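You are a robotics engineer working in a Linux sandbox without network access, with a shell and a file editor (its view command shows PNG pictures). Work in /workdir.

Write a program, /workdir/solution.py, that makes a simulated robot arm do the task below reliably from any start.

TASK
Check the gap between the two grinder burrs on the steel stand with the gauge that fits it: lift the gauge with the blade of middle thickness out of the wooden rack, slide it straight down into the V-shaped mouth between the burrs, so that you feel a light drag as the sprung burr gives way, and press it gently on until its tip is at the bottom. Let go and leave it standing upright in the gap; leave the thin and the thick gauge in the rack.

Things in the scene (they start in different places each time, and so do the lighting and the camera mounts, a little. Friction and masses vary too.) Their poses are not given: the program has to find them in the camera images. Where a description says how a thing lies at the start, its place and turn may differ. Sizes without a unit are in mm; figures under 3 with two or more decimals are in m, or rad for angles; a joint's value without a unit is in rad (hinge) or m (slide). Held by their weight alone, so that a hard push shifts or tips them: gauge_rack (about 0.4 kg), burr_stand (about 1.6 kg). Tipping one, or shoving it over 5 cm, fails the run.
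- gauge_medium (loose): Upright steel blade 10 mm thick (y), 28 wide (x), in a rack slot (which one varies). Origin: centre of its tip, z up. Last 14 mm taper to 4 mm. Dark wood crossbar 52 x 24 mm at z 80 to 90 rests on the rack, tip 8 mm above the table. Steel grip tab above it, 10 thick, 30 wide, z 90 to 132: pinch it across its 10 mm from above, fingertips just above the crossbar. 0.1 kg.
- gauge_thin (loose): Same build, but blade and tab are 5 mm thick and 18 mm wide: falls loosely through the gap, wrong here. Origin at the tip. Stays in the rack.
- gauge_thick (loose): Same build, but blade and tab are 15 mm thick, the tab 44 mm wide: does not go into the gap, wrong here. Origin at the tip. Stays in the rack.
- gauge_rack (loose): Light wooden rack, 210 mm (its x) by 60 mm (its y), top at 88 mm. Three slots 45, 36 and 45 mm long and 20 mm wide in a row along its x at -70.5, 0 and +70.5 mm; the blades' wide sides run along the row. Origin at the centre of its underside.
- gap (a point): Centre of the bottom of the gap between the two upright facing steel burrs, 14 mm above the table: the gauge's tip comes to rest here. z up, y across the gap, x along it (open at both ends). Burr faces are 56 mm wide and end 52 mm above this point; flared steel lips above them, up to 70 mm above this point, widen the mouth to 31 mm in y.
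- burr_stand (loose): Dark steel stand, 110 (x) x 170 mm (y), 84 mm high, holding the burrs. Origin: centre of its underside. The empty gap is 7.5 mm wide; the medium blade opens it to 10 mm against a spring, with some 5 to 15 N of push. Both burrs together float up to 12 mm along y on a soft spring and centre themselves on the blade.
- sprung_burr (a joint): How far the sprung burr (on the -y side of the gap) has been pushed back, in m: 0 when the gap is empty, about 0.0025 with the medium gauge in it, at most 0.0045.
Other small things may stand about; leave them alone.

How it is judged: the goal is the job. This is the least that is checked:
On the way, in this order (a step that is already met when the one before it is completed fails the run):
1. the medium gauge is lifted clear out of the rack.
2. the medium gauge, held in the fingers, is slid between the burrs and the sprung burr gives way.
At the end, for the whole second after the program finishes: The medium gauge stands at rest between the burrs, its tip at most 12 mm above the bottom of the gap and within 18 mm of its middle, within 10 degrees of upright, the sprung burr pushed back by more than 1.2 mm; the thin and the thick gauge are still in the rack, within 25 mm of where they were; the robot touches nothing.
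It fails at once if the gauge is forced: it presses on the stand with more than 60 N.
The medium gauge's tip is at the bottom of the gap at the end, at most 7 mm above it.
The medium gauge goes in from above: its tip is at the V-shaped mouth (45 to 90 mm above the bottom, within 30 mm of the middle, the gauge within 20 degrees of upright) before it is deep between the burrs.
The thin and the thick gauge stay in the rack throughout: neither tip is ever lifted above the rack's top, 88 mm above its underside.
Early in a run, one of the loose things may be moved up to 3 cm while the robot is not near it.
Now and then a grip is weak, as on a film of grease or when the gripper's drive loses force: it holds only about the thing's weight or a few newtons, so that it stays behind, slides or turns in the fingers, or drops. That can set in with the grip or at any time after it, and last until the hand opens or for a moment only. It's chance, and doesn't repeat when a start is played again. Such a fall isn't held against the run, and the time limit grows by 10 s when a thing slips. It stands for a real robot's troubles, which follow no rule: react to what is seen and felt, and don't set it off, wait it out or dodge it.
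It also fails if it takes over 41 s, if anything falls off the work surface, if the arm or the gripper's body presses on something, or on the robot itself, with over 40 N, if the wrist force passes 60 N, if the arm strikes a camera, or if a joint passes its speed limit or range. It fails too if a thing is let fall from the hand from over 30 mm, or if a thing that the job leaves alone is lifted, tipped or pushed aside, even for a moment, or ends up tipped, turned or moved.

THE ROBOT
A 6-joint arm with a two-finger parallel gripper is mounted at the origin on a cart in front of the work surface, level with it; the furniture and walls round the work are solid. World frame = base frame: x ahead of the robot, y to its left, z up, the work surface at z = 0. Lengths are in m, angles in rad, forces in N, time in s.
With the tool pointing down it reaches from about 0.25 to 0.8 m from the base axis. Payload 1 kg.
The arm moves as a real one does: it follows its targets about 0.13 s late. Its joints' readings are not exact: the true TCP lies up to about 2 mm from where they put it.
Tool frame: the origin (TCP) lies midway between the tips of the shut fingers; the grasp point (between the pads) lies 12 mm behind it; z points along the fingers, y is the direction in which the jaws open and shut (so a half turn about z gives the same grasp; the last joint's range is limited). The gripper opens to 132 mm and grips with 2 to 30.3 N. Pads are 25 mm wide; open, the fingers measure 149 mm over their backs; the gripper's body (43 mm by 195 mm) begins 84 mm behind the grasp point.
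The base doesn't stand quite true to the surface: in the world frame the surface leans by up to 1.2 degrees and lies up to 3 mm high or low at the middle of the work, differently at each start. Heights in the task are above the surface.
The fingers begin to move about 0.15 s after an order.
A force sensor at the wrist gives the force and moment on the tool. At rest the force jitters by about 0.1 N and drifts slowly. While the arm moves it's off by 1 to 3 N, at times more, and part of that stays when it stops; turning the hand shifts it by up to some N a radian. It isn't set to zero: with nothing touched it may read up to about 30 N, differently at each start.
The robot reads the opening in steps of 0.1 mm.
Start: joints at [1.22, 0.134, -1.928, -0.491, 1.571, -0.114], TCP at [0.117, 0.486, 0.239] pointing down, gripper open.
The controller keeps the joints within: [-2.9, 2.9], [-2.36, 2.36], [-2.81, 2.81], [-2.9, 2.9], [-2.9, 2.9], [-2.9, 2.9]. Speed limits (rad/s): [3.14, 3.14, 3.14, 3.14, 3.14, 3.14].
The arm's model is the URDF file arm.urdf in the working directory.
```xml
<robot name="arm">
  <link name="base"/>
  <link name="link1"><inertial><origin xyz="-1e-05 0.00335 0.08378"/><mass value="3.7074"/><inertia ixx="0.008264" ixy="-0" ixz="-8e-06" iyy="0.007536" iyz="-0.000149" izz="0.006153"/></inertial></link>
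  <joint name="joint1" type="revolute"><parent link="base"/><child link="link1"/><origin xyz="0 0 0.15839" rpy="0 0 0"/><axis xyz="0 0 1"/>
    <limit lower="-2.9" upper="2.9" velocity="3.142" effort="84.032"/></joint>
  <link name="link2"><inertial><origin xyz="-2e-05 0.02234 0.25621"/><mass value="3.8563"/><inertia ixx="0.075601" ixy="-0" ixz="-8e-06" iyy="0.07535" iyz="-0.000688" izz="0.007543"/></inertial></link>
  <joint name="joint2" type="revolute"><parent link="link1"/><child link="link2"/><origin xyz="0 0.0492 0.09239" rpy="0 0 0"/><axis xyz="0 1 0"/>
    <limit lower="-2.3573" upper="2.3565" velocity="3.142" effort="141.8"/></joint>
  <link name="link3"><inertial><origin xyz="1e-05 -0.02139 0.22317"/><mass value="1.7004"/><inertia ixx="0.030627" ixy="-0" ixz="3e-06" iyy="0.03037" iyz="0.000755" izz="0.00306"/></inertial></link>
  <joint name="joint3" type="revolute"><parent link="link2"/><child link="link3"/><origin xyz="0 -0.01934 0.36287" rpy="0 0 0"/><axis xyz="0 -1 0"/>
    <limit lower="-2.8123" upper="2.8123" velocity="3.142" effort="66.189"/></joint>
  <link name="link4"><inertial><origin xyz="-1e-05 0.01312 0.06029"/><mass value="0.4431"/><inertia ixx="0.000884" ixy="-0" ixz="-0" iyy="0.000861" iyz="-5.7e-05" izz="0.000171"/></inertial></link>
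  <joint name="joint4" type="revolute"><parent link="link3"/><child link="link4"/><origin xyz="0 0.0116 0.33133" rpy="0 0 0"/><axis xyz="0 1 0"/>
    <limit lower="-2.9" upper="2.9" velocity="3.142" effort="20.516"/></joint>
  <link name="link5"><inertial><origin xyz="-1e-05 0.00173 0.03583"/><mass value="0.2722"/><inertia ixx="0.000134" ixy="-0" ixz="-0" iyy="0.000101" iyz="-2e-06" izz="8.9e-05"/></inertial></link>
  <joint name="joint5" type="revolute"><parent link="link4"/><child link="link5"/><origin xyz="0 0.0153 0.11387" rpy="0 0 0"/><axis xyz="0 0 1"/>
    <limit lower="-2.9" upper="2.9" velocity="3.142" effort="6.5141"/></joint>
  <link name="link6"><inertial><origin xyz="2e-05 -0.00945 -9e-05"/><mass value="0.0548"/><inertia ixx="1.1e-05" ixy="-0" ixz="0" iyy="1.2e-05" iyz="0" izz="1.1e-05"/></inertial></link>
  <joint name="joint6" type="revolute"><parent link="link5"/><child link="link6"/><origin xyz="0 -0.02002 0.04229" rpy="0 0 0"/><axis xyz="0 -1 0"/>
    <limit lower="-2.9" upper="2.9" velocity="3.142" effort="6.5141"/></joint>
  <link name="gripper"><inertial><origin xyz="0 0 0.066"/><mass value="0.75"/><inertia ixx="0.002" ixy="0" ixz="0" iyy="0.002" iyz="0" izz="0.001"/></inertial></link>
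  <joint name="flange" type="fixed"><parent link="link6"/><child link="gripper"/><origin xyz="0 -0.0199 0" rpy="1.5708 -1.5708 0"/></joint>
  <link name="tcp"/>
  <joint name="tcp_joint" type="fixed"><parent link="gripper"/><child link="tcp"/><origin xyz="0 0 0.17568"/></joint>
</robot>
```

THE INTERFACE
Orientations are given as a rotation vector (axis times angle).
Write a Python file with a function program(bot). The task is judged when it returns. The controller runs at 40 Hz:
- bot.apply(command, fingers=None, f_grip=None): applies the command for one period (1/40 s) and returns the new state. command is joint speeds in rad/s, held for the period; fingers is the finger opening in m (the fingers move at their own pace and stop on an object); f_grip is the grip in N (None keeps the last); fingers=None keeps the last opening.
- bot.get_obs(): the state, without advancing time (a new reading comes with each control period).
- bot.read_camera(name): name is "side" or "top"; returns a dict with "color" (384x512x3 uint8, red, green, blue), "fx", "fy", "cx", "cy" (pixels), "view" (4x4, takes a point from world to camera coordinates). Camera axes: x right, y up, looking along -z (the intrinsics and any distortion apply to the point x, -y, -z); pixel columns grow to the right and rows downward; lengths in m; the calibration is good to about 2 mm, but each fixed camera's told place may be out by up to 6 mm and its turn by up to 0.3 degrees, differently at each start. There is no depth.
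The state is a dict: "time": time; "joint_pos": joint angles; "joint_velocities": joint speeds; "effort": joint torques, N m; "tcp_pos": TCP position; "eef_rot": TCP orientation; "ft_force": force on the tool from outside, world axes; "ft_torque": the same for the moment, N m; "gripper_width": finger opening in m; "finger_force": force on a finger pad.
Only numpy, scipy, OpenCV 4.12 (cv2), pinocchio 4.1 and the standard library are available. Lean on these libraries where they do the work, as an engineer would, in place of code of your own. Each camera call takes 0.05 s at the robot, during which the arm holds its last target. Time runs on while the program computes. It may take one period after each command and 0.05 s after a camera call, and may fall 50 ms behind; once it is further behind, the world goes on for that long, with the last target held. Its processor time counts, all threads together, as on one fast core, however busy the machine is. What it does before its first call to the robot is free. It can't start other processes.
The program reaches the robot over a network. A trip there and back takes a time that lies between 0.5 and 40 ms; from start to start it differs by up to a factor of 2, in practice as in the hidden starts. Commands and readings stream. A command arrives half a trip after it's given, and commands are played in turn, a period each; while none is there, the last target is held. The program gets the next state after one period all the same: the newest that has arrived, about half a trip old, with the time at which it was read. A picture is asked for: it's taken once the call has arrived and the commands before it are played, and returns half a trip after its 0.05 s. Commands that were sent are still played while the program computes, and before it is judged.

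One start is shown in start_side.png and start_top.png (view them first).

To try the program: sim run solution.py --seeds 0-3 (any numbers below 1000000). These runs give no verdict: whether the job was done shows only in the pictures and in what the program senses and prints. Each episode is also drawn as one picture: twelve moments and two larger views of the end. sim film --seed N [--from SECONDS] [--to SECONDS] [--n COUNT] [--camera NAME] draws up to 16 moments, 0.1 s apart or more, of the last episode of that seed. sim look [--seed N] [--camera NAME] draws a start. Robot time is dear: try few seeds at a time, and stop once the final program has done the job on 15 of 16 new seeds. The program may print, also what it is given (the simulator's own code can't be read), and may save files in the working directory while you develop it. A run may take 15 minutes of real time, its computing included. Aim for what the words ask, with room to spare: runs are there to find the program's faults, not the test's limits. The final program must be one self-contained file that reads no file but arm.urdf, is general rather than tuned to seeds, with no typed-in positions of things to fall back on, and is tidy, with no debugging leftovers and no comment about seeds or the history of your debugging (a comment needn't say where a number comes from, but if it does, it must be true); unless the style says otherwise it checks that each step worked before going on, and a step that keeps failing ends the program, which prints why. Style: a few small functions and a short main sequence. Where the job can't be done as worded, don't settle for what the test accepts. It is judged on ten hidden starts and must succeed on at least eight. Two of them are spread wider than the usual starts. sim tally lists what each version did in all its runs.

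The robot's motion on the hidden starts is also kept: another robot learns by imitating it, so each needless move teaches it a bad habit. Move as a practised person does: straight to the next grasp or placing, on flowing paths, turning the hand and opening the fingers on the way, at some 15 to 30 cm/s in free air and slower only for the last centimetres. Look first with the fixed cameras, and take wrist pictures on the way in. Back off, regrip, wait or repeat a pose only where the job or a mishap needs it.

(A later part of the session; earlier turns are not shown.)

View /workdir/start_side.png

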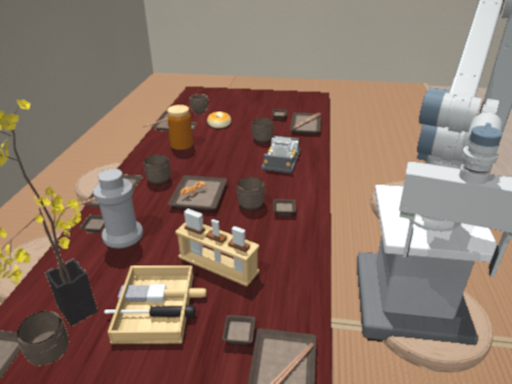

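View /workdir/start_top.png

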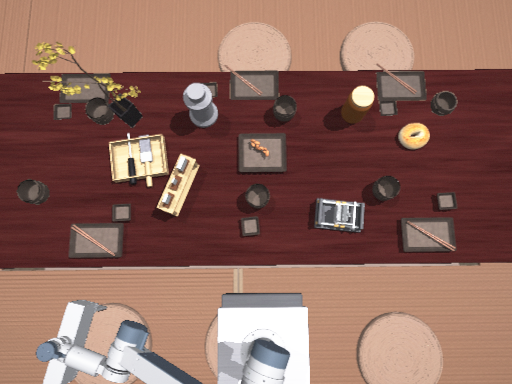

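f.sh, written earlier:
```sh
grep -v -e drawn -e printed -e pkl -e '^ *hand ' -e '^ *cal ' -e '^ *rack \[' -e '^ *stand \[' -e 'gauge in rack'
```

```bash
cd /workdir && cat -n solution.py | sed -n 1,430p
```

```bash
cd /workdir && cat -n solution.py | sed -n 430,900p
```

```bash
cd /workdir && ls dev && cat dev/kin.py dev/wrap.py dev/drop.py dev/f.sh dev/ren.py dev/tr.py dev/cfg.txt; sim tally
```

```text
     1	"""Take the medium gauge from its rack and stand it in the gap between the burrs.
     2	
     3	Things are located by drawing box models of them into the camera pictures and
     4	adjusting the pose until drawing and picture agree. The hand, whose pose is
     5	known, is located the same way to correct the told camera poses.
     6	"""
     7	from collections import deque
     8	from functools import cached_property
     9	from itertools import compress, permutations, product
    10	from math import comb
    11	
    12	import cv2
    13	import numpy as np
    14	import pinocchio as pin
    15	from scipy.ndimage import map_coordinates
    16	from scipy.optimize import least_squares
    17	from scipy.spatial.transform import Rotation
    18	
    19	cv2.setNumThreads(1)
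    20	
    21	DT = 1 / 40
    22	MM = 1e-3
    23	X, Y, Z = np.eye(3)
    24	CAMERAS = ("top", "side")
    25	
    26	TRAVEL, LIFT, NEAR, SLIDE, SEAT = 0.28, 0.20, 0.12, 0.05, 0.015    # tool speeds, m/s
    27	TURN_SPEED = 1.1          # of the wrist joints, rad/s
    28	GRIP_FORCE = 30.0
    29	DRAG_FORCE = 1.5          # the least that the sprung burr resists the blade
    30	SEAT_FORCE = 7.0          # on top of the drag, presses the tip on the bottom
    31	BUMP_FORCE, JAM_FORCE, PULL_FORCE = 12.0, 20.0, 35.0    # stop a free move, a slide, a lift
    32	OPENING = {0.01: 0.04, 0.03: 0.048}    # of the fingers, for the tab's thickness and its width
    33	PINCH_HEIGHT = 0.093      # fingertips above the gauge's tip; the crossbar ends at 0.090
    34	CARRY_HEIGHT = 0.22       # of the fingertips; the gauge's tip then clears rack and stand
    35	CLUTTER_HEIGHT = 0.07     # the wrist stays above small things standing about
    36	GAP_BOTTOM = 0.014        # above the table
    37	MOUTH = 0.07              # top of the lips above the gap's bottom
    38	ENOUGH_VOTES = 400        # mm2 of the gauge that must be seen to believe in it
    39	ATTEMPTS = 4
    40	
    41	
    42	class Mishap(Exception):
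    43	    """A step went wrong, and the job can be taken up again."""
    44	
    45	
    46	class Failure(Exception):
    47	    """The job cannot be finished."""
    48	
    49	
    50	# ---------------------------------------------------------------- shapes
    51	
    52	def pose(place=(0, 0, 0), turn=(0, 0, 0)):
    53	    return pin.SE3(pin.exp3(np.array(turn, float)), np.array(place, float))
    54	
    55	
    56	def apart(a, b):
    57	    return np.linalg.norm(a.translation - b.translation)
    58	
    59	
    60	def angle_between(a, b):
    61	    return np.linalg.norm(pin.log3(a.rotation.T @ b.rotation))
    62	
    63	
    64	def box(colour, x, y, z):
    65	    """Corners and colour of a box. Extents are in mm: a range or a half width."""
    66	    x, y = [(-e, e) if np.isscalar(e) else e for e in (x, y)]
    67	    return np.array([(a, b, c) for a in x for b in y for c in z]) * MM, colour
    68	
    69	
    70	def mirrored(colour, x, y, z):
    71	    """A box and its mirror images in those of x and y that are given as a range."""
    72	    xs, ys = [[e] if np.isscalar(e) else [e, (-e[1], -e[0])] for e in (x, y)]
    73	    return [box(colour, a, b, z) for a in xs for b in ys]
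    74	
    75	
    76	def placed(model, at):
    77	    return [(corners @ at.rotation.T + at.translation, colour) for corners, colour in model]
    78	
    79	
    80	WOOD, BROWN, BRASS = (245, 210, 150), (140, 85, 55), (245, 195, 90)
    81	DARK, GREY, STEEL, BRIGHT = (105, 107, 113), (190, 192, 192), (215, 218, 220), (250, 250, 250)
    82	
    83	
    84	def gauge_model(thickness, blade, tab):
    85	    return [box(STEEL, blade / 2, thickness / 2, (0, 80)), box(BROWN, 26, 12, (80, 90)),
    86	            box(STEEL, tab / 2, thickness / 2, (90, 132))]
    87	
    88	
    89	def hand_model(opening):
    90	    inner = opening / 2 / MM
    91	    return ([box(STEEL, 21.5, 97.5, (-175.7, -103.7))]
    92	            + mirrored(GREY, 12, (inner, inner + 8), (-103.7, 0)))
    93	
    94	
    95	# Sizes that the task does not give were measured in camera pictures.
    96	THIN, MEDIUM, THICK = gauge_model(5, 18, 18), gauge_model(10, 28, 30), gauge_model(15, 28, 44)
    97	MIDDLE = 66 * MM * Z                                         # of a gauge, in its frame
    98	SEATS = [pose((x * MM, 0, 8 * MM)) for x in (-66, 0, 66)]    # of the gauges, in the rack's frame
    99	RACK = [box(WOOD, 105, 30, (0, 8)), *mirrored(WOOD, (91, 103), 25, (8, 80)),
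   100	        box(WOOD, 105, 30, (80, 88))]
   101	STAND = [box(DARK, 55, 85, (0, 10)),                          # base
   102	         *mirrored(DARK, 47, (69, 81), (10, 55)),             # end walls
   103	         *mirrored(BRASS, (35, 45), (81, 83), (29, 39)),      # rail caps
   104	         *mirrored(BRIGHT, (37, 43), (50, 69), (31, 37)),     # rails
   105	         *mirrored(BRIGHT, (37, 43), (18, 50), (31, 37)),
   106	         *mirrored(BRASS, (40, 46), (2.5, 18), (28, 40)),     # bushes
   107	         box(BRIGHT, 48, (-49.5, -42), (14, 61)),             # back plate
   108	         *[box(BRIGHT, x, (-42, 20), (55, 59.5)) for x in ((-36.5, -32), (32, 36.5))],  # ties
   109	         *mirrored(STEEL, 36, (3, 20), (14, 55)),             # burrs
   110	         *mirrored(STEEL, 27, (8, 19), (55, 83))]             # lips
   111	
   112	
   113	def racked(gauges):
   114	    """The rack with these gauges in its slots; None leaves a slot empty."""
   115	    return RACK + [b for gauge, seat in zip(gauges, SEATS) if gauge for b in placed(gauge, seat)]
   116	
   117	
   118	# ---------------------------------------------------------------- drawing and comparing
   119	
   120	FACES = np.array([(0, 1, 3, 2), (4, 5, 7, 6), (0, 1, 5, 4), (2, 3, 7, 6), (0, 2, 6, 4), (1, 3, 7, 5)])
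   121	SUB = 4     # drawn points per pixel, each way
   122	
   123	
   124	def blur(image, sigma):
   125	    return cv2.GaussianBlur(image, (0, 0), sigma)
   126	
   127	
   128	def faces_of(boxes):
   129	    """Corners of the boxes, and the outward normal and offset of each face's plane."""
   130	    corners = np.array([c for c, _ in boxes])
   131	    centres = corners[:, FACES].mean(2)
   132	    normals = centres - corners.mean(1)[:, None]
   133	    normals /= np.linalg.norm(normals, axis=2, keepdims=True)
   134	    return corners, normals, (normals * centres).sum(2)
   135	
   136	
   137	class Shot:
   138	    """A picture, with the camera's pose and the hand's state when it was taken."""
   139	
   140	    def __init__(self, name, camera, tcp, opening, links):
   141	        self.name, self.image, self.tcp, self.links = name, camera["color"], tcp, links
   142	        self.focal = np.array([camera["fx"], -camera["fy"]])
   143	        self.centre = np.array([camera["cx"], camera["cy"]])
   144	        self.told = self.view = pin.SE3(np.array(camera["view"]))
   145	        self.opening = opening
   146	
   147	    @property
   148	    def eye(self):
   149	        return self.view.inverse().translation
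   150	
   151	    @property
   152	    def hand(self):
   153	        return placed(hand_model(self.opening), self.tcp)
   154	
   155	    def project(self, points, view=None):
   156	        view = self.view if view is None else view
   157	        p = np.asarray(points) @ view.rotation.T + view.translation
   158	        return self.centre - self.focal * p[..., :2] / p[..., 2:]
   159	
   160	    def shifted(self, point, pixels, axes):
   161	        """The point, moved along two axes so that its image moves by these pixels."""
   162	        goal = self.project(point) + pixels
   163	        for _ in range(3):
   164	            slope = (self.project(point + axes * MM) - self.project(point)) / MM
   165	            point = point + (goal - self.project(point)) @ np.linalg.pinv(slope) @ axes
   166	        return point
   167	
   168	    def window(self, boxes, margin):
   169	        """Pixel corners of the part of the picture that holds the boxes."""
   170	        pixels = self.project(np.concatenate([c for c, _ in boxes]))
   171	        bounds = np.array([pixels.min(0) - margin, pixels.max(0) + margin + 1])
   172	        return np.clip(bounds, 0, self.image.shape[1::-1]).astype(int)
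   173	
   174	    def within(self, boxes, window):
   175	        """Those of the boxes that may show in this part of the picture."""
   176	        pixels = self.project(np.reshape([c for c, _ in boxes], (-1, 8, 3)))
   177	        return list(compress(boxes, ((pixels.max(1) > window[0]) & (pixels.min(1) < window[1])).all(1)))
   178	
   179	    @cached_property
   180	    def unhidden(self):
   181	        """1 where the arm's links do not cover the picture, else 0."""
   182	        mask = np.ones(self.image.shape[:2], np.uint8)
   183	        for a, b, radius in self.links:
   184	            width = 2 * radius * self.focal[0] / np.linalg.norm(b - self.eye)
   185	            cv2.line(mask, *self.project([a, b]).round().astype(int), 0, int(width))
   186	        return mask
   187	
   188	    @cached_property
   189	    def scenery(self):
   190	        """1 where neither the links nor the hand cover the picture, else 0."""
   191	        mask = self.unhidden.copy()
   192	        for corners, _ in self.hand:
   193	            cv2.fillConvexPoly(mask, cv2.convexHull(self.project(corners).round().astype(np.int32)), 0)
   194	        return mask
   195	
   196	
   197	def painted_out(shot, boxes):
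   198	    """The picture with these boxes replaced by the colour of the table round them."""
   199	    window = shot.window(boxes, 6)
   200	    image, drawn = shot.image.copy(), Sketch(shot, boxes, window).faces(boxes)[::SUB, ::SUB]
   201	    covered = cv2.dilate(drawn, np.ones((5, 5))) > 0
   202	    part = image[window[0, 1]:window[1, 1], window[0, 0]:window[1, 0]]
   203	    part[covered] = np.median(part[~covered], axis=0)
   204	    return image
   205	
   206	
   207	def crop(image, window):
   208	    (left, top), (right, bottom) = window
   209	    return image[top:bottom, left:right].astype(np.float32)
   210	
   211	
   212	class Sketch:
   213	    """Draws boxes as a camera sees them, into a window of its picture."""
   214	
   215	    def __init__(self, shot, boxes, window):
   216	        self.shot, self.window = shot, window
   217	        corners, normals, offsets = faces_of(boxes)
   218	        # Paint from the back: a face plane that parts two boxes tells which is in front.
   219	        beyond = np.einsum("afk,bck->afbc", normals, corners).min(3) > offsets[..., None] - 2 * MM
   220	        facing = (normals @ shot.eye > offsets)[..., None]
   221	        behind = (beyond & facing).any(1) | (beyond & ~facing).any(1).T
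   222	        behind &= ~behind.T
   223	        left, self.order = list(range(len(boxes))), []
   224	        while left:
   225	            self.order.append(left.pop(behind[np.ix_(left, left)].sum(0).argmin()))
   226	        shade = 0.72 + 0.28 * np.clip(normals[..., 2:], 0, 1)
   227	        self.colours = np.zeros((1 + 6 * len(boxes), 4))
   228	        self.colours[1:, :3] = (np.array([c for _, c in boxes])[:, None] * shade).reshape(-1, 3)
   229	        self.colours[1:, 3] = 255
   230	
   231	    def faces(self, boxes):
   232	        """The number of the face seen at each drawn point, 0 for none."""
   233	        corners, normals, offsets = faces_of(boxes)
   234	        points = (self.shot.project(corners) - self.window[0] + 0.5) * SUB - 0.5
   235	        outlines = np.ascontiguousarray(np.round(points * 16).astype(np.int32)[:, FACES])
   236	        facing = normals @ self.shot.eye > offsets
   237	        labels = np.zeros((self.window[1] - self.window[0])[::-1] * SUB, np.uint16)
   238	        for b in self.order:
   239	            for f in np.flatnonzero(facing[b]):
   240	                cv2.fillConvexPoly(labels, outlines[b, f], int(1 + 6 * b + f), shift=4)
   241	        return labels
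   242	
   243	    def depth(self, labels, boxes):
   244	        """How far ahead of the camera the drawn face is at each pixel."""
   245	        shot, seen = self.shot, labels[SUB // 2::SUB, SUB // 2::SUB].astype(int) - 1
   246	        _, normals, offsets = faces_of(boxes)
   247	        normals, offsets = normals.reshape(-1, 3)[seen], offsets.ravel()[seen]
   248	        pixels = np.dstack(np.indices(seen.shape)[::-1]) + self.window[0]
   249	        rays = np.dstack([(pixels - shot.centre) / shot.focal, -np.ones(seen.shape)])
   250	        depth = (offsets - normals @ shot.eye) / (rays @ shot.view.rotation * normals).sum(2)
   251	        return np.where(seen < 0, np.inf, depth)
   252	
   253	    def paint(self, labels, background):
   254	        packed = self.colours.clip(0, 255).astype(np.uint8).view(np.uint32).ravel()
   255	        fine = packed.take(labels).view(np.uint8).reshape(*labels.shape, 4)
   256	        rgba = cv2.resize(fine, None, fx=1 / SUB, fy=1 / SUB, interpolation=cv2.INTER_AREA)
   257	        rgba = rgba.astype(np.float32)
   258	        return blur(rgba[..., :3] + (1 - rgba[..., 3:] / 255) * background, 0.85)
   259	
   260	
   261	class Comparison(Sketch):
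   262	    """A sketch that takes its face colours and its background from the picture."""
   263	
   264	    def __init__(self, shot, boxes, context):
   265	        window = shot.window(boxes, 8)
   266	        self.context, self.own_faces = shot.within(context, window), 6 * len(boxes)
   267	        super().__init__(shot, boxes + self.context, window)
   268	        self.image = blur(crop(shot.image, self.window), 0.7)
   269	        self.unhidden = crop(shot.unhidden, self.window)
   270	
   271	    def linearise(self, boxes, variants=()):
   272	        """Weighted colour errors, and their slopes between each pair of varied poses."""
   273	        labels = self.faces(boxes + self.context)
   274	        seen = labels[SUB // 2::SUB, SUB // 2::SUB]
   275	        own, drawn = [cv2.dilate(m.astype(np.uint8), np.ones((5, 5))) > 0
   276	                      for m in ((seen > 0) & (seen <= self.own_faces), seen > 0)]
   277	        around = (~drawn * self.unhidden)[..., None]
   278	        typical = np.median(self.image, axis=(0, 1))
   279	        background = ((blur(self.image * around, 2.5) + 1e-3 * typical)
   280	                      / (blur(around, 2.5)[..., None] + 1e-3))
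   281	        for _ in range(2):
   282	            error = (self.image - self.paint(labels, background)).reshape(-1, 3)
   283	            weight = self.unhidden.ravel() / (1 + (error ** 2).sum(1) / 50 ** 2)
   284	            sums = np.array([np.bincount(seen.ravel(), weight * e, len(self.colours))
   285	                             for e in (*error.T, 1)]).T
   286	            self.colours[1:, :3] += sums[1:, :3] / (sums[1:, 3:] + 1)
   287	            self.colours = self.colours.clip(0, 255)
   288	        used = own & (self.unhidden > 0)
   289	        error = (self.image - self.paint(labels, background))[used]
   290	        weight = (1 + (error ** 2).sum(1, keepdims=True) / 40 ** 2) ** -0.5
   291	        slopes = []
   292	        for pair in variants:
   293	            plus, minus = [self.paint(self.faces(v + self.context), background) for v in pair]
   294	            slopes.append((weight * (plus - minus)[used] / 2).ravel())
   295	        return (weight * error).ravel(), np.array(slopes).T
   296	
   297	
   298	def freedoms(shifts, turns):
   299	    """Small trial moves, one to a row: along the first world axes, about the second."""
   300	    return np.array([np.r_[1.5 * MM * a, 0, 0, 0] for a in shifts]
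   301	                    + [np.r_[0, 0, 0, 0.02 * a] for a in turns])
   302	
   303	
   304	PLANAR = freedoms((X, Y), (Z,))
   305	
   306	
   307	def nudged(at, move):
   308	    return pin.SE3(pin.exp3(move[3:]) @ at.rotation, at.translation + move[:3])
   309	
   310	
   311	def fit(shots, model, at, moves=PLANAR, context=(), rounds=8):
   312	    """Refine a pose that is right to a few pixels (Gauss-Newton on the colours)."""
   313	    views = [Comparison(shot, placed(model, at), context) for shot in shots]
   314	    for _ in range(rounds):
   315	        variants = [[placed(model, nudged(at, m)) for m in (move, -move)] for move in moves]
   316	        error, slopes = map(np.concatenate,
   317	                            zip(*[v.linearise(placed(model, at), variants) for v in views]))
   318	        step = np.linalg.solve(slopes.T @ slopes + 100 * np.eye(len(moves)), slopes.T @ error)
   319	        at = nudged(at, step @ moves)
   320	        if np.abs(step).max() < 0.1:
   321	            break
   322	    return at
   323	
   324	
   325	def match(shot, model, at, reach, axes=(X, Y), coarse=False):
   326	    """Slide the model's sketch up to `reach` pixels: the best correlation and its pose."""
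   327	    boxes = placed(model, at)
   328	    window, area = shot.window(boxes, 3), shot.window(boxes, 3 + np.asarray(reach))
   329	    if (window[1] - window[0]).min() < 8:
   330	        return 0.0, at
   331	    image, sketch = crop(shot.image, area), Sketch(shot, boxes, window)
   332	    table = np.median(image[::4, ::4], axis=(0, 1))
   333	    image[crop(shot.scenery, area) == 0] = table
   334	    template = sketch.paint(sketch.faces(boxes), table)
   335	    if coarse:
   336	        image, template = cv2.pyrDown(image), cv2.pyrDown(template)
   337	    _, score, _, corner = cv2.minMaxLoc(cv2.matchTemplate(image, template, cv2.TM_CCOEFF_NORMED))
   338	    pixels = np.array(corner) * (1 + coarse) + area[0] - window[0]
   339	    middle = np.mean([corners for corners, _ in boxes], axis=(0, 1))
   340	    return score, pose(shot.shifted(middle, pixels, np.array(axes)) - middle) * at
   341	
   342	
   343	def search(shots, model, name):
   344	    """Find a thing that stands anywhere within the arm's reach, turned any way."""
   345	    top = shots[0]
   346	    mid_reach, half_span = 0.525 * X, np.array([0.7, 0.33]) * top.focal[0] / top.eye[2]
   347	    guesses = [match(top, model, pose(mid_reach, yaw * Z), half_span, coarse=True)
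   348	               for yaw in np.radians(np.arange(-90, 90, 10))]
   349	    guesses.sort(key=lambda guess: -guess[0])
   350	    rivals = [[match(shot, model, at * pose(turn=flip * Z), 7) for shot in shots]
   351	              for _, at in guesses[:4] for flip in (0, np.pi)]
   352	    best = max(rivals, key=lambda views: sum(score for score, _ in views))
   353	    print(name, [round(s, 2) for s, _ in best])  #DBG
   354	    if best[0][0] < 0.55:
   355	        raise Failure(f"the {name} is not to be seen")
   356	    return [at for _, at in best]
   357	
   358	
   359	def gauge_order(shots, racks):
   360	    """The order of the gauges in the rack that explains the pictures best."""
   361	    def misfit(order):
   362	        total = 0
   363	        for shot, at in zip(shots, racks):
   364	            boxes = placed(racked(order), at)
   365	            total += (Comparison(shot, boxes, []).linearise(boxes)[0] ** 2).sum()
   366	        return total
   367	
   368	    return min(permutations((THIN, MEDIUM, THICK)), key=misfit)
   369	
   370	
   371	class Calibration:
   372	    """Corrects the told camera poses by bundle adjustment on the hand and the things."""
   373	
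   374	    def __init__(self):
   375	        self.marks = []     # (shot, known point or name of a thing, pixel where it was seen)
   376	        self.points = {}    # where the things stood when they were marked
   377	        self.errors = {name: np.zeros(6) for name in CAMERAS}
   378	
   379	    def correct(self, shot):
   380	        shot.view = pin.exp6(self.errors[shot.name]) * shot.told
   381	        return shot
   382	
   383	    def mark_hand(self, shot):
   384	        body = pose(-0.14 * Z)
   385	        known = shot.tcp * body
   386	        seen = fit([shot], placed(hand_model(shot.opening), body.inverse()), known, rounds=12)
   387	        print("hand", shot.name, shot.project(seen.translation) - shot.project(known.translation))  #DBG
   388	        self.marks.append((shot, known.translation, shot.project(seen.translation)))
   389	
   390	    def mark_thing(self, shot, name, at):
   391	        self.points.setdefault(name, at.translation.copy())
   392	        self.marks.append((shot, name, shot.project(at.translation)))
   393	
   394	    def solve(self):
   395	        """Adjust; returns how far that moves each thing."""
   396	        spread = np.repeat([3 * MM, np.radians(0.15)], 3)
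   397	
   398	        def unpack(x):
   399	            return (dict(zip(CAMERAS, x[:12].reshape(2, 6) * spread)),
   400	                    dict(zip(self.points, x[12:].reshape(-1, 3))))
   401	
   402	        def misfit(x):
   403	            errors, points = unpack(x)
   404	            pixels = [shot.project(points[p] if isinstance(p, str) else p,
   405	                                   pin.exp6(errors[shot.name]) * shot.told) - seen
   406	                      for shot, p, seen in self.marks]
   407	            heights = [point[2] for point in points.values()]
   408	            return np.r_[np.ravel(pixels) / 0.3, x[:12], np.array(heights) / (4 * MM)]
   409	
   410	        old = self.points
   411	        start = np.r_[np.zeros(12), np.ravel(list(old.values()))]
   412	        self.errors, self.points = unpack(least_squares(misfit, start, method="lm", xtol=1e-4).x)
   413	        print("cal", self.points)  #DBG
   414	        return {name: pose(self.points[name] - old[name]) for name in old}
   415	
   416	
   417	# ---------------------------------------------------------------- spotting the gauge
   418	
   419	def unlike(image, colour, brightest=1.2):
   420	    """0 to 1 for each pixel: how far it is from the colour, be that in light or in shade."""
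   421	    colour = np.asarray(colour, np.float32)
   422	    light = (image * colour).sum(-1) / ((colour * colour).sum(-1) + 1)
   423	    rest = image - light.clip(0.38, brightest)[..., None] * colour
   424	    return np.minimum(np.linalg.norm(rest, axis=-1) / 40, 1)
   425	
   426	
   427	def gauge_spots(sights):
   428	    """Spots all over the side of the gauge that is seen from each of these directions (in its
   429	    own frame): their places, the area in mm2 that each shows, and which of its boxes it is on."""
   430	    bounds = np.array([corners[[0, 7]] for corners, _ in MEDIUM])
```

```text
   430	    bounds = np.array([corners[[0, 7]] for corners, _ in MEDIUM])
   431	    spots, areas, parts = [], [], []
   432	    for (part, (low, high)), axis in product(enumerate(bounds), range(3)):
   433	        counts = np.ceil((high - low) / 0.014).astype(int)
   434	        counts[axis] = 1
   435	        cell = (high - low) / counts
   436	        grid = low + (np.array(list(np.ndindex(*counts))) + 0.5) * cell
   437	        spots.append(grid + (np.sign(sights) * np.eye(3)[axis] * (cell / 2 + MM / 10))[:, None])
   438	        areas += [np.abs(sights[:, axis]) * np.delete(cell, axis).prod() / MM ** 2] * len(grid)
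   439	        parts += [part] * len(grid)
   440	    spots = np.concatenate(spots, axis=1)
   441	    crossings = (bounds - spots[:, :, None, None]) / (sights[:, None, None, None] + 1e-9)
   442	    hidden = (crossings.min(3).max(3).clip(0) < crossings.max(3).min(3)).any(2)
   443	    return spots, np.array(areas, np.float32).T * ~hidden, np.array(parts)
   444	
   445	
   446	class Evidence:
   447	    """Where a picture looks more like the gauge than like the scene without the gauge."""
   448	
   449	    def __init__(self, shot, bare, context, places):
   450	        self.shot, self.window = shot, shot.window([(places, None)], 50)
   451	        sketch = Sketch(shot, context, self.window)
   452	        labels = sketch.faces(context)
   453	        image = blur(crop(shot.image, self.window), 0.7)
   454	        expected = sketch.paint(labels, crop(bare, self.window))
   455	        without = np.min([unlike(image, np.roll(expected, slip, (0, 1)), 1.5)
   456	                          for slip in ((0, 0), (0, 1), (0, -1), (1, 0), (-1, 0))], axis=0)
   457	        steel, wood = [(without - unlike(image, colour)) * crop(shot.unhidden, self.window)
   458	                       for colour in (STEEL, BROWN)]
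   459	        steel -= wood.clip(0)
   460	        wood = cv2.dilate(wood, np.ones((3, 3)))    # the crossbar is only a pixel or two thick
   461	        self.gain = np.array([steel, wood + wood.clip(0), steel])
   462	        self.depth = sketch.depth(labels, context).astype(np.float32)
   463	
   464	    def promise(self, places):
   465	        """How much speaks for the gauge in the neighbourhood of each place."""
   466	        radius = 0.02 * self.shot.focal[0] / np.linalg.norm(places.mean(0) - self.shot.eye)
   467	        column, row = (self.shot.project(places) - self.window[0]).T
   468	        return map_coordinates(blur(self.gain.max(0).clip(0.3) - 0.3, radius), (row, column), order=0)
   469	
   470	    def votes(self, places, turns, pivot):
   471	        """For each place of the gauge's pivot and each turn about it, the area in mm2 that
   472	        speaks for the gauge's being there, less the area that speaks against it."""
   473	        shot, mid = self.shot, places.mean(0)
   474	        spots, areas, parts = gauge_spots((shot.eye - mid) / np.linalg.norm(shot.eye - mid) @ turns)
   475	        spots = (spots - pivot) @ turns.transpose(0, 2, 1)
   476	        stride, ahead = [1, self.depth.shape[1]], -shot.view.rotation[2]
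   477	        offsets = (shot.project(mid + spots) - shot.project(mid)).round().astype(int) @ stride
   478	        starts = (shot.project(places) - self.window[0]).round().astype(int) @ stride
   479	        nearer, in_gain = np.float32(spots @ ahead - 4 * MM), offsets + parts * self.depth.size
   480	        votes = []
   481	        for start, depth in zip(starts, np.float32((places - shot.eye) @ ahead)):
   482	            visible = depth + nearer < self.depth.take(start + offsets, mode="clip")
   483	            votes.append((self.gain.take(start + in_gain, mode="clip") * areas * visible).sum(1))
   484	        return np.array(votes)
   485	
   486	
   487	def spread_out(point, axes, *steps):
   488	    """A grid of points round this one: steps in mm along each axis."""
   489	    return point + np.array(list(product(*steps))) @ np.array(axes) * MM
   490	
   491	
   492	def euler(axes, *angles):
   493	    return Rotation.from_euler(axes, list(product(*angles)), degrees=True).as_matrix()
   494	
   495	
   496	# ---------------------------------------------------------------- the arm
   497	
   498	class Arm:
   499	    """Leads the tool along paths. The joint targets are a running mean of the lead's,
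   500	    which rounds off starts, stops and the joins between successive moves."""
   501	
   502	    FRICTION = np.array([0.5, 3.5, 4, 2, 0, 1]) * 1e-3    # rad by which a moving joint hangs back
   503	
   504	    def __init__(self, bot):
   505	        self.model = pin.buildModelFromUrdf("arm.urdf")
   506	        self.data, self.frame = self.model.createData(), self.model.getFrameId("tcp")
   507	        self.lowest = self.model.lowerPositionLimit + 0.05
   508	        self.highest = self.model.upperPositionLimit - 0.05
   509	        self.highest[2], self.lowest[4] = -0.1, 0.25    # elbow and wrist never straighten
   510	        self.lowest[3], self.highest[3] = -2.4, 1.6     # nor does the wrist fold right back
   511	        self.bot, self.state = bot, bot.get_obs()
   512	        self.target = self.state["joint_pos"].copy()
   513	        self.trail = deque([self.target] * 10, maxlen=10)
   514	        self.forces = deque([self.state["ft_force"]], maxlen=3)
   515	        self.fingers, self.resistance = None, 0.0
   516	        self.holding = None       # the opening that the fingers have while they hold the gauge
   517	
   518	    def forward(self, joints):
   519	        pin.framesForwardKinematics(self.model, self.data, joints)
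   520	        return self.data.oMf[self.frame].copy()
   521	
   522	    def inverse(self, goal, joints):
   523	        """Joint angles for a tool pose, found from these ones."""
   524	        turn = self.forward(joints).actInv(goal).rotation
   525	        spin = np.arctan2(turn[1, 0] - turn[0, 1], turn[0, 0] + turn[1, 1])
   526	        joints = np.r_[joints[:5], joints[5] + spin]
   527	        for _ in range(30):
   528	            rest = self.forward(joints).actInv(goal)
   529	            error = np.r_[rest.translation, pin.log3(rest.rotation)]
   530	            if np.abs(error).max() < 1e-6:
   531	                break
   532	            jac = pin.computeFrameJacobian(self.model, self.data, joints, self.frame)
   533	            change = np.linalg.solve(jac.T @ jac + 1e-4 * np.eye(6), jac.T @ error)
   534	            joints = joints + change / max(1, np.abs(change).max() / 0.4)
   535	            joints[:5] = joints[:5].clip(self.lowest[:5], self.highest[:5])
   536	        joints[5] = (joints[5] + np.pi) % (2 * np.pi) - np.pi
   537	        return joints.clip(self.lowest, self.highest)
   538	
   539	    def links(self, joints):
   540	        """The forearm and the wrist as rods: two ends and a radius each."""
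   541	        tcp = self.forward(joints)
   542	        spine = [self.data.oMi[j].translation.copy() for j in (3, 4, 5, 6)]
   543	        spine += [tcp.act(-0.24 * Z), tcp.act(-0.17 * Z)]
   544	        return list(zip(spine, spine[1:], (0.055, 0.04, 0.03, 0.027, 0.027)))
   545	
   546	    @property
   547	    def tcp(self):
   548	        return self.forward(self.state["joint_pos"])
   549	
   550	    @property
   551	    def lead(self):
   552	        return self.forward(self.trail[-1])
   553	
   554	    def step(self, goal=None):
   555	        """One control period, with the lead at `goal` or where it was."""
   556	        joints = self.trail[-1] if goal is None else self.inverse(goal, self.trail[-1])
   557	        pace = (joints - self.trail[0]) / (len(self.trail) * DT)
   558	        self.trail.append(joints)
   559	        wanted = np.mean(self.trail, axis=0) + self.FRICTION * np.tanh(pace / 0.04)
   560	        speeds = (wanted - self.target) / DT
   561	        speeds /= max(1, np.abs(speeds).max() / 2.2)
   562	        self.target = self.target + speeds * DT
   563	        self.state = self.bot.apply(speeds, fingers=self.fingers, f_grip=GRIP_FORCE)
   564	        self.forces.append(self.state["ft_force"])
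   565	        if self.holding and self.state["gripper_width"] < self.holding / 2:
   566	            self.stop_at(self.target)
   567	            raise Mishap("the gauge slipped out of the fingers")
   568	
   569	    def stop_at(self, joints):
   570	        self.trail.extend([joints.copy()] * len(self.trail))
   571	
   572	    def wait(self, seconds):
   573	        for _ in range(round(seconds / DT)):
   574	            self.step()
   575	
   576	    def path(self, goal, speed, via=()):
   577	        """Poses, a period apart, on a Bezier curve from the lead to the goal. The hand turns
   578	        on the way as it would if each joint went straight to its last angle."""
   579	        points = np.array([self.lead.translation, *via, goal.translation])
   580	        u, n = np.linspace(0, 1, 100)[:, None], len(points) - 1
   581	        curve = sum(comb(n, k) * u ** k * (1 - u) ** (n - k) * p for k, p in enumerate(points))
   582	        length = np.r_[0, np.cumsum(np.linalg.norm(np.diff(curve, axis=0), axis=1))]
   583	        first = self.trail[-1]
   584	        change = self.inverse(goal, first) - first
   585	        count = int(max(length[-1] / speed, np.abs(change[3:]).max() / TURN_SPEED) / DT) + 1
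   586	        for s in np.arange(1, count + 1) / count:
   587	            at = self.forward(first + change * np.sin(s * np.pi / 2) ** 2)
   588	            at.translation = np.array([np.interp(s * length[-1], length, c) for c in curve.T])
   589	            yield at
   590	
   591	    def feel(self, goal, speed, force, via=()):
   592	        """Head for the goal; stop and return True if the wrist force suddenly changes by
   593	        `force`. The largest upward force on the way is left in `resistance`."""
   594	        zero, self.resistance = np.mean(self.forces, axis=0), 0.0
   595	        for at in self.path(goal, speed, via):
   596	            self.step(at)
   597	            change = self.state["ft_force"] - zero
   598	            self.resistance = max(self.resistance, change[2])
   599	            if np.linalg.norm(change) > force:
   600	                self.stop_at(self.state["joint_pos"])
   601	                return True
   602	            zero += change * DT    # follows the sensor's drift
   603	        return False
   604	
   605	    def move(self, goal, speed, via=()):
   606	        if self.feel(goal, speed, BUMP_FORCE, via):
   607	            raise Mishap("the hand ran into something")
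   608	
   609	    def reachable(self, goals, start=None):
   610	        """Those of the tool poses that the arm can take, each with its joint angles;
   611	        first the nearest to the lead, or to the given joint angles."""
   612	        start = self.trail[-1] if start is None else start
   613	        ways = [(goal, self.inverse(goal, start)) for goal in goals]
   614	        return sorted([(goal, joints) for goal, joints in ways if abs(joints[5]) < 2.7
   615	                       and self.forward(joints).isApprox(goal, 1e-3)],
   616	                      key=lambda way: np.linalg.norm(way[1] - start))
   617	
   618	    def shoot(self, name):
   619	        before, camera = self.state, self.bot.read_camera(name)
   620	        self.state = after = self.bot.get_obs()
   621	        taken = 1 - 0.05 / max(after["time"] - before["time"], 0.05)
   622	        joints = before["joint_pos"] + taken * (after["joint_pos"] - before["joint_pos"])
   623	        return Shot(name, camera, self.forward(joints), before["gripper_width"], self.links(joints))
   624	
   625	
   626	# ---------------------------------------------------------------- the scene
   627	
   628	class Scene:
   629	    """Where the rack, the stand and the medium gauge are."""
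   630	
   631	    def __init__(self, arm):
   632	        self.arm, self.calibration = arm, Calibration()
   633	        shots = self.look(*CAMERAS)
   634	        plain = racked([MEDIUM] * 3)
   635	        racks = [fit([shot], plain, at, rounds=3)
   636	                 for shot, at in zip(shots, search(shots, plain, "rack"))]
   637	        order = gauge_order(shots, racks)
   638	        self.models = {"rack": racked([g if g is not MEDIUM else None for g in order]),
   639	                       "stand": STAND}
   640	        self.poses = {}
   641	        for name, model, guesses in (("rack", racked(order), racks),
   642	                                     ("stand", STAND, search(shots, STAND, "stand"))):
   643	            for shot, guess in zip(shots, guesses):
   644	                seen = fit([shot], model, guess)
   645	                self.poses.setdefault(name, seen)
   646	                self.calibration.mark_thing(shot, name, seen)
   647	        self.gauge = self.poses["rack"] * SEATS[[g is MEDIUM for g in order].index(True)]
   648	        self.calibrate(shots)
   649	        self.gauge = fit(shots, MEDIUM, self.gauge, context=self.boxes("rack"), rounds=3)
   650	        things = self.boxes("rack", "stand") + placed(MEDIUM, self.gauge)
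   651	        self.bare = {shot.name: painted_out(shot, things) for shot in shots}
   652	        print("gauge in rack", (self.poses["rack"].actInv(self.gauge)).translation, pin.log3(self.poses["rack"].actInv(self.gauge).rotation))  #DBG
   653	
   654	    def look(self, *cameras):
   655	        return [self.calibration.correct(self.arm.shoot(name)) for name in cameras]
   656	
   657	    def boxes(self, *names):
   658	        return [b for name in names for b in placed(self.models[name], self.poses[name])]
   659	
   660	    def is_at(self, name, point):
   661	        """Whether a point is over the rack's row of slots or the stand's mouth."""
   662	        half = {"rack": (0.1, 0.02), "stand": (0.03, 0.025)}[name]
   663	        return (np.abs(self.poses[name].actInv(point)[:2]) < half).all()
   664	
   665	    def calibrate(self, shots):
   666	        for shot in shots:
   667	            self.calibration.mark_hand(shot)
   668	        shifts = self.calibration.solve()
   669	        self.poses = {name: shifts[name] * at for name, at in self.poses.items()}
   670	        self.gauge = shifts["rack"] * self.gauge
   671	        for shot in shots:
   672	            self.calibration.correct(shot)
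   673	
   674	    def track(self, shot, name):
   675	        """Follow a thing that may have been moved; True if it has been."""
   676	        model, old = self.models[name], self.poses[name]
   677	        score, new = match(shot, model, old, 16)
   678	        print("track", name, shot.name, round(score, 2), new.translation - old.translation)  #DBG
   679	        if score < 0.55 or apart(new, old) < MM:
   680	            return False
   681	        new = fit([shot], model, new, context=shot.hand, rounds=3)
   682	        print("   fit", new.translation - old.translation, pin.log3(new.rotation @ old.rotation.T)[2])  #DBG
   683	        if apart(new, old) < 3 * MM:
   684	            return False
   685	        if self.is_at(name, self.gauge.translation):
   686	            self.gauge = new * old.actInv(self.gauge)
   687	        self.poses[name] = new
   688	        return True
   689	
   690	    def evidence(self, shots, places):
   691	        context = self.boxes("rack", "stand") + shots[0].hand
   692	        return [Evidence(shot, self.bare[shot.name], context, places) for shot in shots]
   693	
   694	    def likeliest(self, views, places, turns, pivot=MIDDLE):
   695	        """The best supported of these places and turns of the gauge: its votes and its pose."""
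   696	        votes = sum(view.votes(places, turns, pivot) for view in views)
   697	        corners = np.concatenate([c for c, _ in MEDIUM]) - pivot
   698	        votes[places[:, 2:] + (turns[:, 2] @ corners.T).min(1) < self.table - 8 * MM] = 0
   699	        p, t = np.unravel_index(votes.argmax(), votes.shape)
   700	        return votes[p, t], pin.SE3(turns[t], places[p] - turns[t] @ pivot)
   701	
   702	    def gauge_near(self, shot, expected, axes, spans, twists=()):
   703	        """The gauge's pose if it is seen about where expected, else None. It may have shifted
   704	        along two axes by up to `spans` (mm), and turned in their plane to near one of `twists`."""
   705	        normal = np.cross(*axes)
   706	        places = spread_out(expected.act(MIDDLE), axes, *(range(-s, s + 1, 3) for s in spans))
   707	        turns = np.array([pin.exp3(np.radians(a) * normal) for a in twists or [0]])
   708	        votes, guess = self.likeliest(self.evidence([shot], places), places, turns @ expected.rotation)
   709	        print("gauge near", round(votes), expected.actInv(guess).translation)  #DBG
   710	        if votes < ENOUGH_VOTES:
   711	            return None
   712	        seen = fit([shot], MEDIUM, guess, freedoms(axes, [normal] if twists else []),
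   713	                   self.boxes("rack", "stand") + shot.hand, rounds=5)
   714	        d = expected.actInv(seen); print("   fit", d.translation, pin.log3(d.rotation))  #DBG
   715	        return seen
   716	
   717	    def fallen_gauge(self, shots, near):
   718	        """The gauge's pose, wherever round this point it has come down."""
   719	        context, stand = self.boxes("rack", "stand"), self.poses["stand"]
   720	        below = np.r_[near[:2], self.table]
   721	        space = spread_out(below, (X, Y, Z), *[range(-200, 201, 8)] * 2, range(15, 150, 8))
   722	        floor = spread_out(below + 10 * MM * Z, (X, Y), *[range(-200, 201, 4)] * 2)
   723	        views = self.evidence(shots, space)
   724	
   725	        def promising(places, count):
   726	            return places[np.argsort(sum(view.promise(places) for view in views))[-count:]]
   727	
   728	        # Lying flat, the gauge rests on its tip and on one edge of the crossbar.
   729	        flat = self.likeliest(views, promising(floor, 400), euler("ZX", range(0, 360, 8), [83]))
   730	        askew = self.likeliest(views, promising(space, 700),
   731	                               euler("ZXZ", range(0, 360, 12), range(6, 125, 12), (0, 90)), 0.09 * Z)
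   732	        in_gap = spread_out(stand.translation, stand.rotation.T, range(-21, 22, 3), (-6, 0, 6), range(14, 75, 3))
   733	        leans = stand.rotation @ euler("XY", range(-64, 65, 4), range(-16, 17, 8))
   734	        standing = self.likeliest(self.evidence(shots, in_gap), in_gap, leans, np.zeros(3))
   735	        print("votes", flat[0], standing[0], askew[0])  #DBG
   736	        # The two poses in which the gauge is known to rest get the benefit of the doubt.
   737	        votes, guess = max(flat, standing, (0.9 * askew[0], askew[1]), key=lambda vote: vote[0])
   738	        if votes < ENOUGH_VOTES:
   739	            raise Failure("the gauge fell and is not to be seen")
   740	        if guess is flat[1]:
   741	            return fit(shots[:1], MEDIUM, guess, PLANAR, context)
   742	        return fit(shots, MEDIUM, guess, freedoms((X, Y, Z), (X, Y, Z)), context, rounds=12)
   743	
   744	    def free_poses(self, goals, opening, start=None):
   745	        """Those of the reachable tool poses in which the hand and the wrist keep clear of
   746	        the table, the rack and the stand, each with its joint angles."""
   747	        _, normals, offsets = faces_of(self.boxes("rack", "stand"))
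   748	        mix = np.array(list(product(np.linspace(0, 1, 6), repeat=3)))
   749	
   750	        def clear(points, of_things, of_table):
   751	            return ((normals @ points.T - offsets[..., None]).max(1).min() > of_things
   752	                    and points[:, 2].min() - self.table > of_table)
   753	
   754	        for goal, joints in self.arm.reachable(goals, start):
   755	            hand = [c[0] + mix @ (c[[4, 2, 1]] - c[0]) for c, _ in placed(hand_model(opening), goal)]
   756	            if clear(np.concatenate(hand), 0, 0) and all(
   757	                    clear(np.linspace(a, b, 5), radius + 0.02, radius + CLUTTER_HEIGHT)
   758	                    for a, b, radius in self.arm.links(joints)):
   759	                yield goal, joints
   760	
   761	    @property
   762	    def table(self):
   763	        return np.mean([at.translation[2] for at in self.poses.values()])
   764	
   765	
   766	# ---------------------------------------------------------------- the job
   767	
   768	HALF_TURN = pose(turn=np.pi * Z)
   769	
   770	
   771	def raised(at, height):
   772	    return pose(height * Z) * at
   773	
   774	
   775	def drawn_back(tool, distance):
   776	    return tool * pose(-distance * Z)
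   777	
   778	
   779	def over_gap(scene, held, height):
   780	    """The tool pose that holds the gauge upright, its tip this high above the gap's bottom."""
   781	    return scene.poses["stand"] * pose((GAP_BOTTOM + height) * Z) * held.inverse()
   782	
   783	
   784	def tip_height(scene, tool, held):
   785	    return (tool * held).translation[2] - scene.poses["stand"].translation[2] - GAP_BOTTOM
   786	
   787	
   788	def grips_on(gauge):
   789	    """Tool poses in the gauge's frame that pinch the tab, with its width there, best first:
   790	    from above across its thickness if the gauge is upright, aslant if it has fallen."""
   791	    options = []
   792	    for (swivel, width), lean in product(((0, 0.01), (np.pi / 2, 0.03)),
   793	                                         np.radians([0, 20, -20, 40, -40, 55, -55, 68, -68, 80, -80])):
   794	        slant = abs(np.sin(lean))
   795	        grip = (pose((PINCH_HEIGHT + 0.015 * slant) * Z, swivel * Z) * pose(turn=lean * Y)
   796	                * pose(-0.004 * slant * Z, np.pi * X))
   797	        tilt = np.arccos(np.clip(-(gauge * grip).rotation[2, 2], -1, 1))
   798	        if tilt < np.radians(60):
   799	            options.append((tilt ** 2 + 0.5 * lean ** 2 + 0.15 * swivel, grip, width))
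   800	    return [(grip, width) for _, grip, width in sorted(options, key=lambda option: option[0])]
   801	
   802	
   803	def choose_grip(scene):
   804	    """The best grip with which the hand has room both here and at the gap. Hand and gauge are
   805	    the same after a half turn; `scene.gauge` is set to the way round in which it will go in."""
   806	    for grip, width in grips_on(scene.gauge):
   807	        tools = [scene.gauge * grip, scene.gauge * grip * HALF_TURN]
   808	        for tool, joints in scene.free_poses(tools, OPENING[width]):
   809	            gauges = [scene.gauge, scene.gauge * HALF_TURN]
   810	            ends = [over_gap(scene, tool.actInv(gauge), 0) for gauge in gauges]
   811	            for end, _ in scene.free_poses(ends, width, joints):
   812	                scene.gauge = tool * end.actInv(over_gap(scene, pose(), 0))
   813	                return scene.gauge.actInv(tool), width
   814	    raise Failure("the hand cannot get at the gauge and bring it to the gap")
   815	
   816	
   817	def pick(arm, scene):
   818	    """Pinch the gauge's tab; returns the gauge's pose in the tool frame."""
   819	    grip, width = choose_grip(scene)
   820	    in_rack = scene.is_at("rack", scene.gauge.translation)
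   821	    arm.fingers = OPENING[width]
   822	    ready = drawn_back(scene.gauge * grip, 0.06)
   823	    if apart(arm.lead, ready) < 0.05:
   824	        arm.move(ready, NEAR)
   825	    else:
   826	        arm.move(ready, TRAVEL, via=[raised(ready, 0.07).translation])
   827	        if in_rack and scene.track(*scene.look("side"), "rack"):
   828	            arm.move(drawn_back(scene.gauge * grip, 0.06), NEAR)
   829	    arm.move(scene.gauge * grip, NEAR)
   830	    arm.wait(0.15)
   831	    arm.fingers = 0.0
   832	    arm.wait(0.15)
   833	    if in_rack:
   834	        scene.calibrate(scene.look(*CAMERAS))
   835	    for _ in range(20):
   836	        arm.step()
   837	        if arm.state["finger_force"] > 1 and abs(arm.state["gripper_width"] - width) < 2 * MM:
   838	            arm.holding = width
   839	            miss = arm.tcp.actInv(scene.gauge * grip).translation
   840	            print("grip", arm.state["time"], arm.state["gripper_width"], arm.state["finger_force"], miss)  #DBG
   841	            return pose(miss * [1, 0, 1]) * grip.inverse()
   842	    raise Mishap(f"the fingers closed to {arm.state['gripper_width'] / MM:.1f} mm, not on the tab")
   843	
   844	
   845	def carry(arm, scene, held):
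   846	    """Lift the gauge straight up and swing it over to above the mouth."""
   847	    for _ in range(ATTEMPTS):
   848	        arm.feel(raised(arm.lead, max(CARRY_HEIGHT - arm.lead.translation[2], 0.03)), LIFT, PULL_FORCE)
   849	        scene.track(*scene.look("top"), "stand")
   850	        above = over_gap(scene, held, MOUTH + 0.03)
   851	        arch = min(0.05, apart(arm.lead, above) / 4)
   852	        if not arm.feel(above, TRAVEL, BUMP_FORCE,
   853	                        via=[raised(at, arch).translation for at in (arm.lead, above)]):
   854	            return
   855	        print("The gauge knocked on something; lifting it higher.")
   856	    raise Failure("the way to the stand is blocked")
   857	
   858	
   859	def aim(arm, scene, held):
   860	    """Above the mouth: make up for a stand that has moved or a gauge that has shifted
   861	    between the pads. Returns the gauge's pose in the tool frame."""
   862	    shot, = scene.look("side")
   863	    moved, expected = scene.track(shot, "stand"), shot.tcp * held
   864	    seen = scene.gauge_near(shot, expected, shot.tcp.rotation.T[::2], (18, 36), range(-20, 21, 5))
   865	    if seen is not None and (apart(seen, expected) > 5 * MM or angle_between(seen, expected) > 0.07):
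   866	        moved, held = True, shot.tcp.actInv(seen)
   867	    if moved:
   868	        arm.move(over_gap(scene, held, MOUTH + 0.03), NEAR)
   869	    return held
   870	
   871	
   872	def slide_in(arm, scene, held):
   873	    """Slide the blade down and press it on; says what was wrong if it did not feel right."""
   874	    start = min(tip_height(scene, arm.lead, held), MOUTH + 0.005)
   875	    if arm.feel(over_gap(scene, held, start), NEAR, BUMP_FORCE):
   876	        return "struck something above the mouth"
   877	    stopped = arm.feel(over_gap(scene, held, 0.005), SLIDE, JAM_FORCE)
   878	    print("drag", round(arm.resistance, 1), stopped)  #DBG
   879	    if start > MOUTH and arm.resistance < DRAG_FORCE:
   880	        return "met no drag"
   881	    # A weak grip lets the gauge ride up until the crossbar meets the fingertips.
   882	    beyond = max(0, held.inverse().translation[2] - PINCH_HEIGHT) + 0.018
   883	    if not (stopped or arm.feel(over_gap(scene, held, -beyond), SEAT, SEAT_FORCE)):
   884	        return "met no bottom"
   885	    left = tip_height(scene, arm.tcp, held)
   886	    print("stopped", arm.state["time"], left)  #DBG
   887	    return f"stuck {left / MM:.0f} mm above the bottom" if left > 0.03 else None
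   888	
   889	
   890	def insert(arm, scene, held):
   891	    for _ in range(ATTEMPTS):
   892	        if tip_height(scene, arm.lead, held) > MOUTH:
   893	            held = aim(arm, scene, held)
   894	        trouble = slide_in(arm, scene, held)
   895	        if trouble is None:
   896	            scene.gauge = over_gap(scene, pose(), 0)
   897	            return
   898	        print(f"The blade {trouble}; drawing it out to aim again.")
   899	        arm.feel(raised(arm.lead, MOUTH + 0.04 - tip_height(scene, arm.lead, held)), NEAR, PULL_FORCE)
   900	        arm.wait(0.3)
```

```text
arm.urdf
cfg.txt
drop.py
e1.py
e2.py
e3.py
e4.py
f.sh
geo.py
grab.py
h1.py
h2.py
hand.py
hand0.py
hover.py
idt.py
kin.py
lag.py
off.py
opt.py
r.log
ren.py
res.pkl
rp.py
shift.py
t1.py
t2.py
tr.py
u.py
v1.py
vis.py
wrap.py
from rp import *
log,pics,arm0,sc,shot=start('../data/d14.pkl'); S.print=lambda *a:None
class K:
    def __init__(s,q): s.q=q.copy(); s.t=0; s.w=.04; s.Q=[]; s.V=[]
    def get_obs(s): return dict(time=s.t,joint_pos=s.q.copy(),ft_force=np.zeros(3),gripper_width=s.w,finger_force=30)
    def apply(s,c,fingers=None,f_grip=None): s.q=s.q+c/40; s.t+=.025; s.Q.append(s.q); s.V.append(c); return s.get_obs()
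rng=np.random.default_rng(0); from collections import Counter; C=Counter()
sc.look=lambda *a:[None]; sc.track=lambda *a:False
for i in range(300):
    sc.poses['stand']=S.pose([rng.uniform(.4,.68),rng.uniform(-.35,-.1),0],[0,0,rng.uniform(-.4,.4)])
    sc.poses['rack']=S.pose([rng.uniform(.42,.66),rng.uniform(.2,.3),0],[0,0,rng.uniform(-.5,.5)])
    mid=np.array([rng.uniform(.38,.68),rng.uniform(sc.poses['stand'].translation[1]+.14,.12),.01])
    edge=i%4==0; yaw=rng.uniform(-180,180) if i%2 else rng.uniform(-50,50)
    R=S.euler('ZXZ',[yaw],[81 if edge else 83],[90*edge])[0]; mid[2]+=.014*edge; sc.gauge=pin.SE3(R,mid-R@S.MIDDLE)
    k=K(pics[0][2]['joint_pos']); arm=sc.arm=S.Arm(k)
    a=S.pose(turn=(np.arctan2(mid[1],mid[0])-.4)*S.Z)*S.pose((.27,0,.28),np.pi*S.X); arm.move(arm.reachable([a,a*S.HALF_TURN])[0][0],.3); arm.wait(.4); k.Q=[];k.V=[];k.t=0
    try:
        grip,w=S.choose_grip(sc); k.w=w; G=sc.gauge*grip; lean=np.degrees(np.arccos(-grip.rotation[2,2])).round()
        held=S.pick(arm,sc); e0=S.apart(arm.tcp,G); n0=len(k.Q); S.carry(arm,sc,held); arm.move(S.over_gap(sc,held,0),.1); arm.wait(.3)
        e=S.apart(arm.tcp*held,S.over_gap(sc,S.pose(),0)); Q=np.array(k.Q)
        low=min(min(p[2]-r for a,b,r in arm.links(q) for p in (a,b)) for q in Q); body=min(S.placed(S.hand_model(.04),arm.forward(q))[0][0][:,2].min() for q in Q)
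        tip=min((arm.forward(q)*held).translation[2] for q in Q[n0+55:-45])
        bad=e>.002 or e0>.002 or np.abs(k.V).max()>2.19 or low<.065 or body<.065 or tip<.09
        C['ok',lean,bad]+=1
        if bad: print(i,edge,round(yaw),lean,'err',round(e0,4),round(e,4),'v',np.abs(k.V).max().round(2),'low',round(low,3),round(body,3),round(tip,3),round(k.t,1),Q[-1].round(1))
    except S.Failure as f: C[str(f)]+=1; print(i,edge,round(yaw),f,sc.poses['stand'].actInv(sc.gauge.act(.115*S.Z)),sc.poses['rack'].actInv(sc.gauge.act(.115*S.Z)))
print(C)
import pickle, numpy as np, types
S=types.ModuleType('S'); exec(compile(open('/workdir/solution.py').read(),'solution.py','exec'),S.__dict__)
class Rec:
    def __init__(s,b): s.b=b; s.log=[]; s.pics=[]
    def apply(s,c,fingers=None,f_grip=None):
        o=s.b.apply(c,fingers=fingers,f_grip=f_grip); s.log.append((np.array(c),fingers,o)); return o
    def get_obs(s): return s.b.get_obs()
    def read_camera(s,n):
        a=s.b.get_obs(); c=s.b.read_camera(n); s.pics.append((n,c,a,s.b.get_obs())); return c
def program(bot):
    r=Rec(bot)
    try: S.program(r)
    finally:
        fn='/workdir/data/g_%d.pkl'%int(abs(r.pics[0][2]['ft_force'][0])*1e7)
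        pickle.dump((r.log,r.pics),open(fn,'wb')); print(fn)
import pickle, numpy as np, types, os
S=types.ModuleType('S'); exec(compile(open('/workdir/solution.py').read(),'solution.py','exec'),S.__dict__)
CFG=eval(open('/workdir/dev/cfg.txt').read())
class Stop(BaseException): pass
class Rec:
    def __init__(s,b):
        s.b=b; s.log=[]; s.pics=[]; s.t0=None; s.o=b.get_obs(); s.done=False
        s.key=int(abs(s.o['ft_force'][0])*1e7); s.delay=np.random.default_rng(s.key).uniform(*CFG['delay']); print('delay',round(s.delay,2))
    def apply(s,c,fingers=None,f_grip=None):
        t=s.o['time']
        if s.t0 is None and s.o['finger_force']>5: s.t0=t
        if s.t0 is not None and 0<t-s.t0-s.delay<CFG['long']: fingers=CFG['open']
        s.o=o=s.b.apply(c,fingers=fingers,f_grip=f_grip); s.log.append((np.array(c),fingers,o)); return o
    def get_obs(s): return s.b.get_obs()
    def read_camera(s,n):
        a=s.b.get_obs(); c=s.b.read_camera(n); s.pics.append((n,c,a,s.b.get_obs())); return c
saved=[]
orig=S.Scene.fallen_gauge
def fg(self,shots,near):
    saved.append(dict(k=len(self.arm.bot.pics),near=near,poses={k:v.homogeneous for k,v in self.poses.items()}))
    T=orig(self,shots,near)
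    if CFG['stop']: print('found',T.translation,T.rotation.T); raise Stop
    return T
S.Scene.fallen_gauge=fg
def program(bot):
    r=Rec(bot)
    try: S.program(r)
    except Stop: pass
    finally:
        fn='/workdir/data/g_%d.pkl'%r.key
        r.log.append(saved)
        pickle.dump((r.log,r.pics),open(fn,'wb')); print(fn)
grep -v -e drawn -e printed -e pkl -e '^ *hand ' -e '^ *cal ' -e '^ *rack \[' -e '^ *stand \[' -e 'gauge in rack'
import sys,re,os
s=None
for l in sys.stdin:
    print(l,end='')
    m=re.match(r'seed (\d+)',l)
    if m: s=int(m[1])
    m=re.search(r'(/workdir/data/g_\d+.pkl)',l)
    if m: os.rename(m[1],'/workdir/data/%s%d.pkl'%(sys.argv[1],s))
import sys
from u import *
log,pics=pickle.load(open(f'/workdir/data/{sys.argv[1]}.pkl','rb'))
t0,t1,k=float(sys.argv[2]),float(sys.argv[3]),int(sys.argv[4])
for c,f,o in [l for l in log if type(l) is tuple][::k]:
    if t0<=o['time']<=t1: print('%.3f'%o['time'],(o['tcp_pos']*1e3).round(1),o['ft_force'].round(1),o['ft_torque'].round(2),f,round(o['gripper_width']*1e3,1),round(o['finger_force'],1))
dict(delay=(.5,2.5),long=.3,open=.012,stop=False)
version 1, dev/grab.py: 2 runs, on seeds 0-1; peak wrist force 0 N, highest fall 0 mm, largest shift of a thing to be left alone 0 mm
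version 2, dev/grab.py: 16 runs, on seeds 0-15; peak wrist force 0 N, highest fall 0 mm, largest shift of a thing to be left alone 0 mm
version 3, dev/hover.py: 4 runs, on seeds 0-3; peak wrist force 1 N, highest fall 0 mm, largest shift of a thing to be left alone 0 mm
version 4, dev/wrap.py: 10 runs, on seeds 0-9; peak wrist force 28 N, highest fall 2 mm, largest shift of a thing to be left alone 23 mm
version 5, dev/drop.py: 15 runs, on seeds 10-19; peak wrist force 20 N, highest fall 203 mm, largest shift of a thing to be left alone 24 mm
The program as it stands hasn't run.
```

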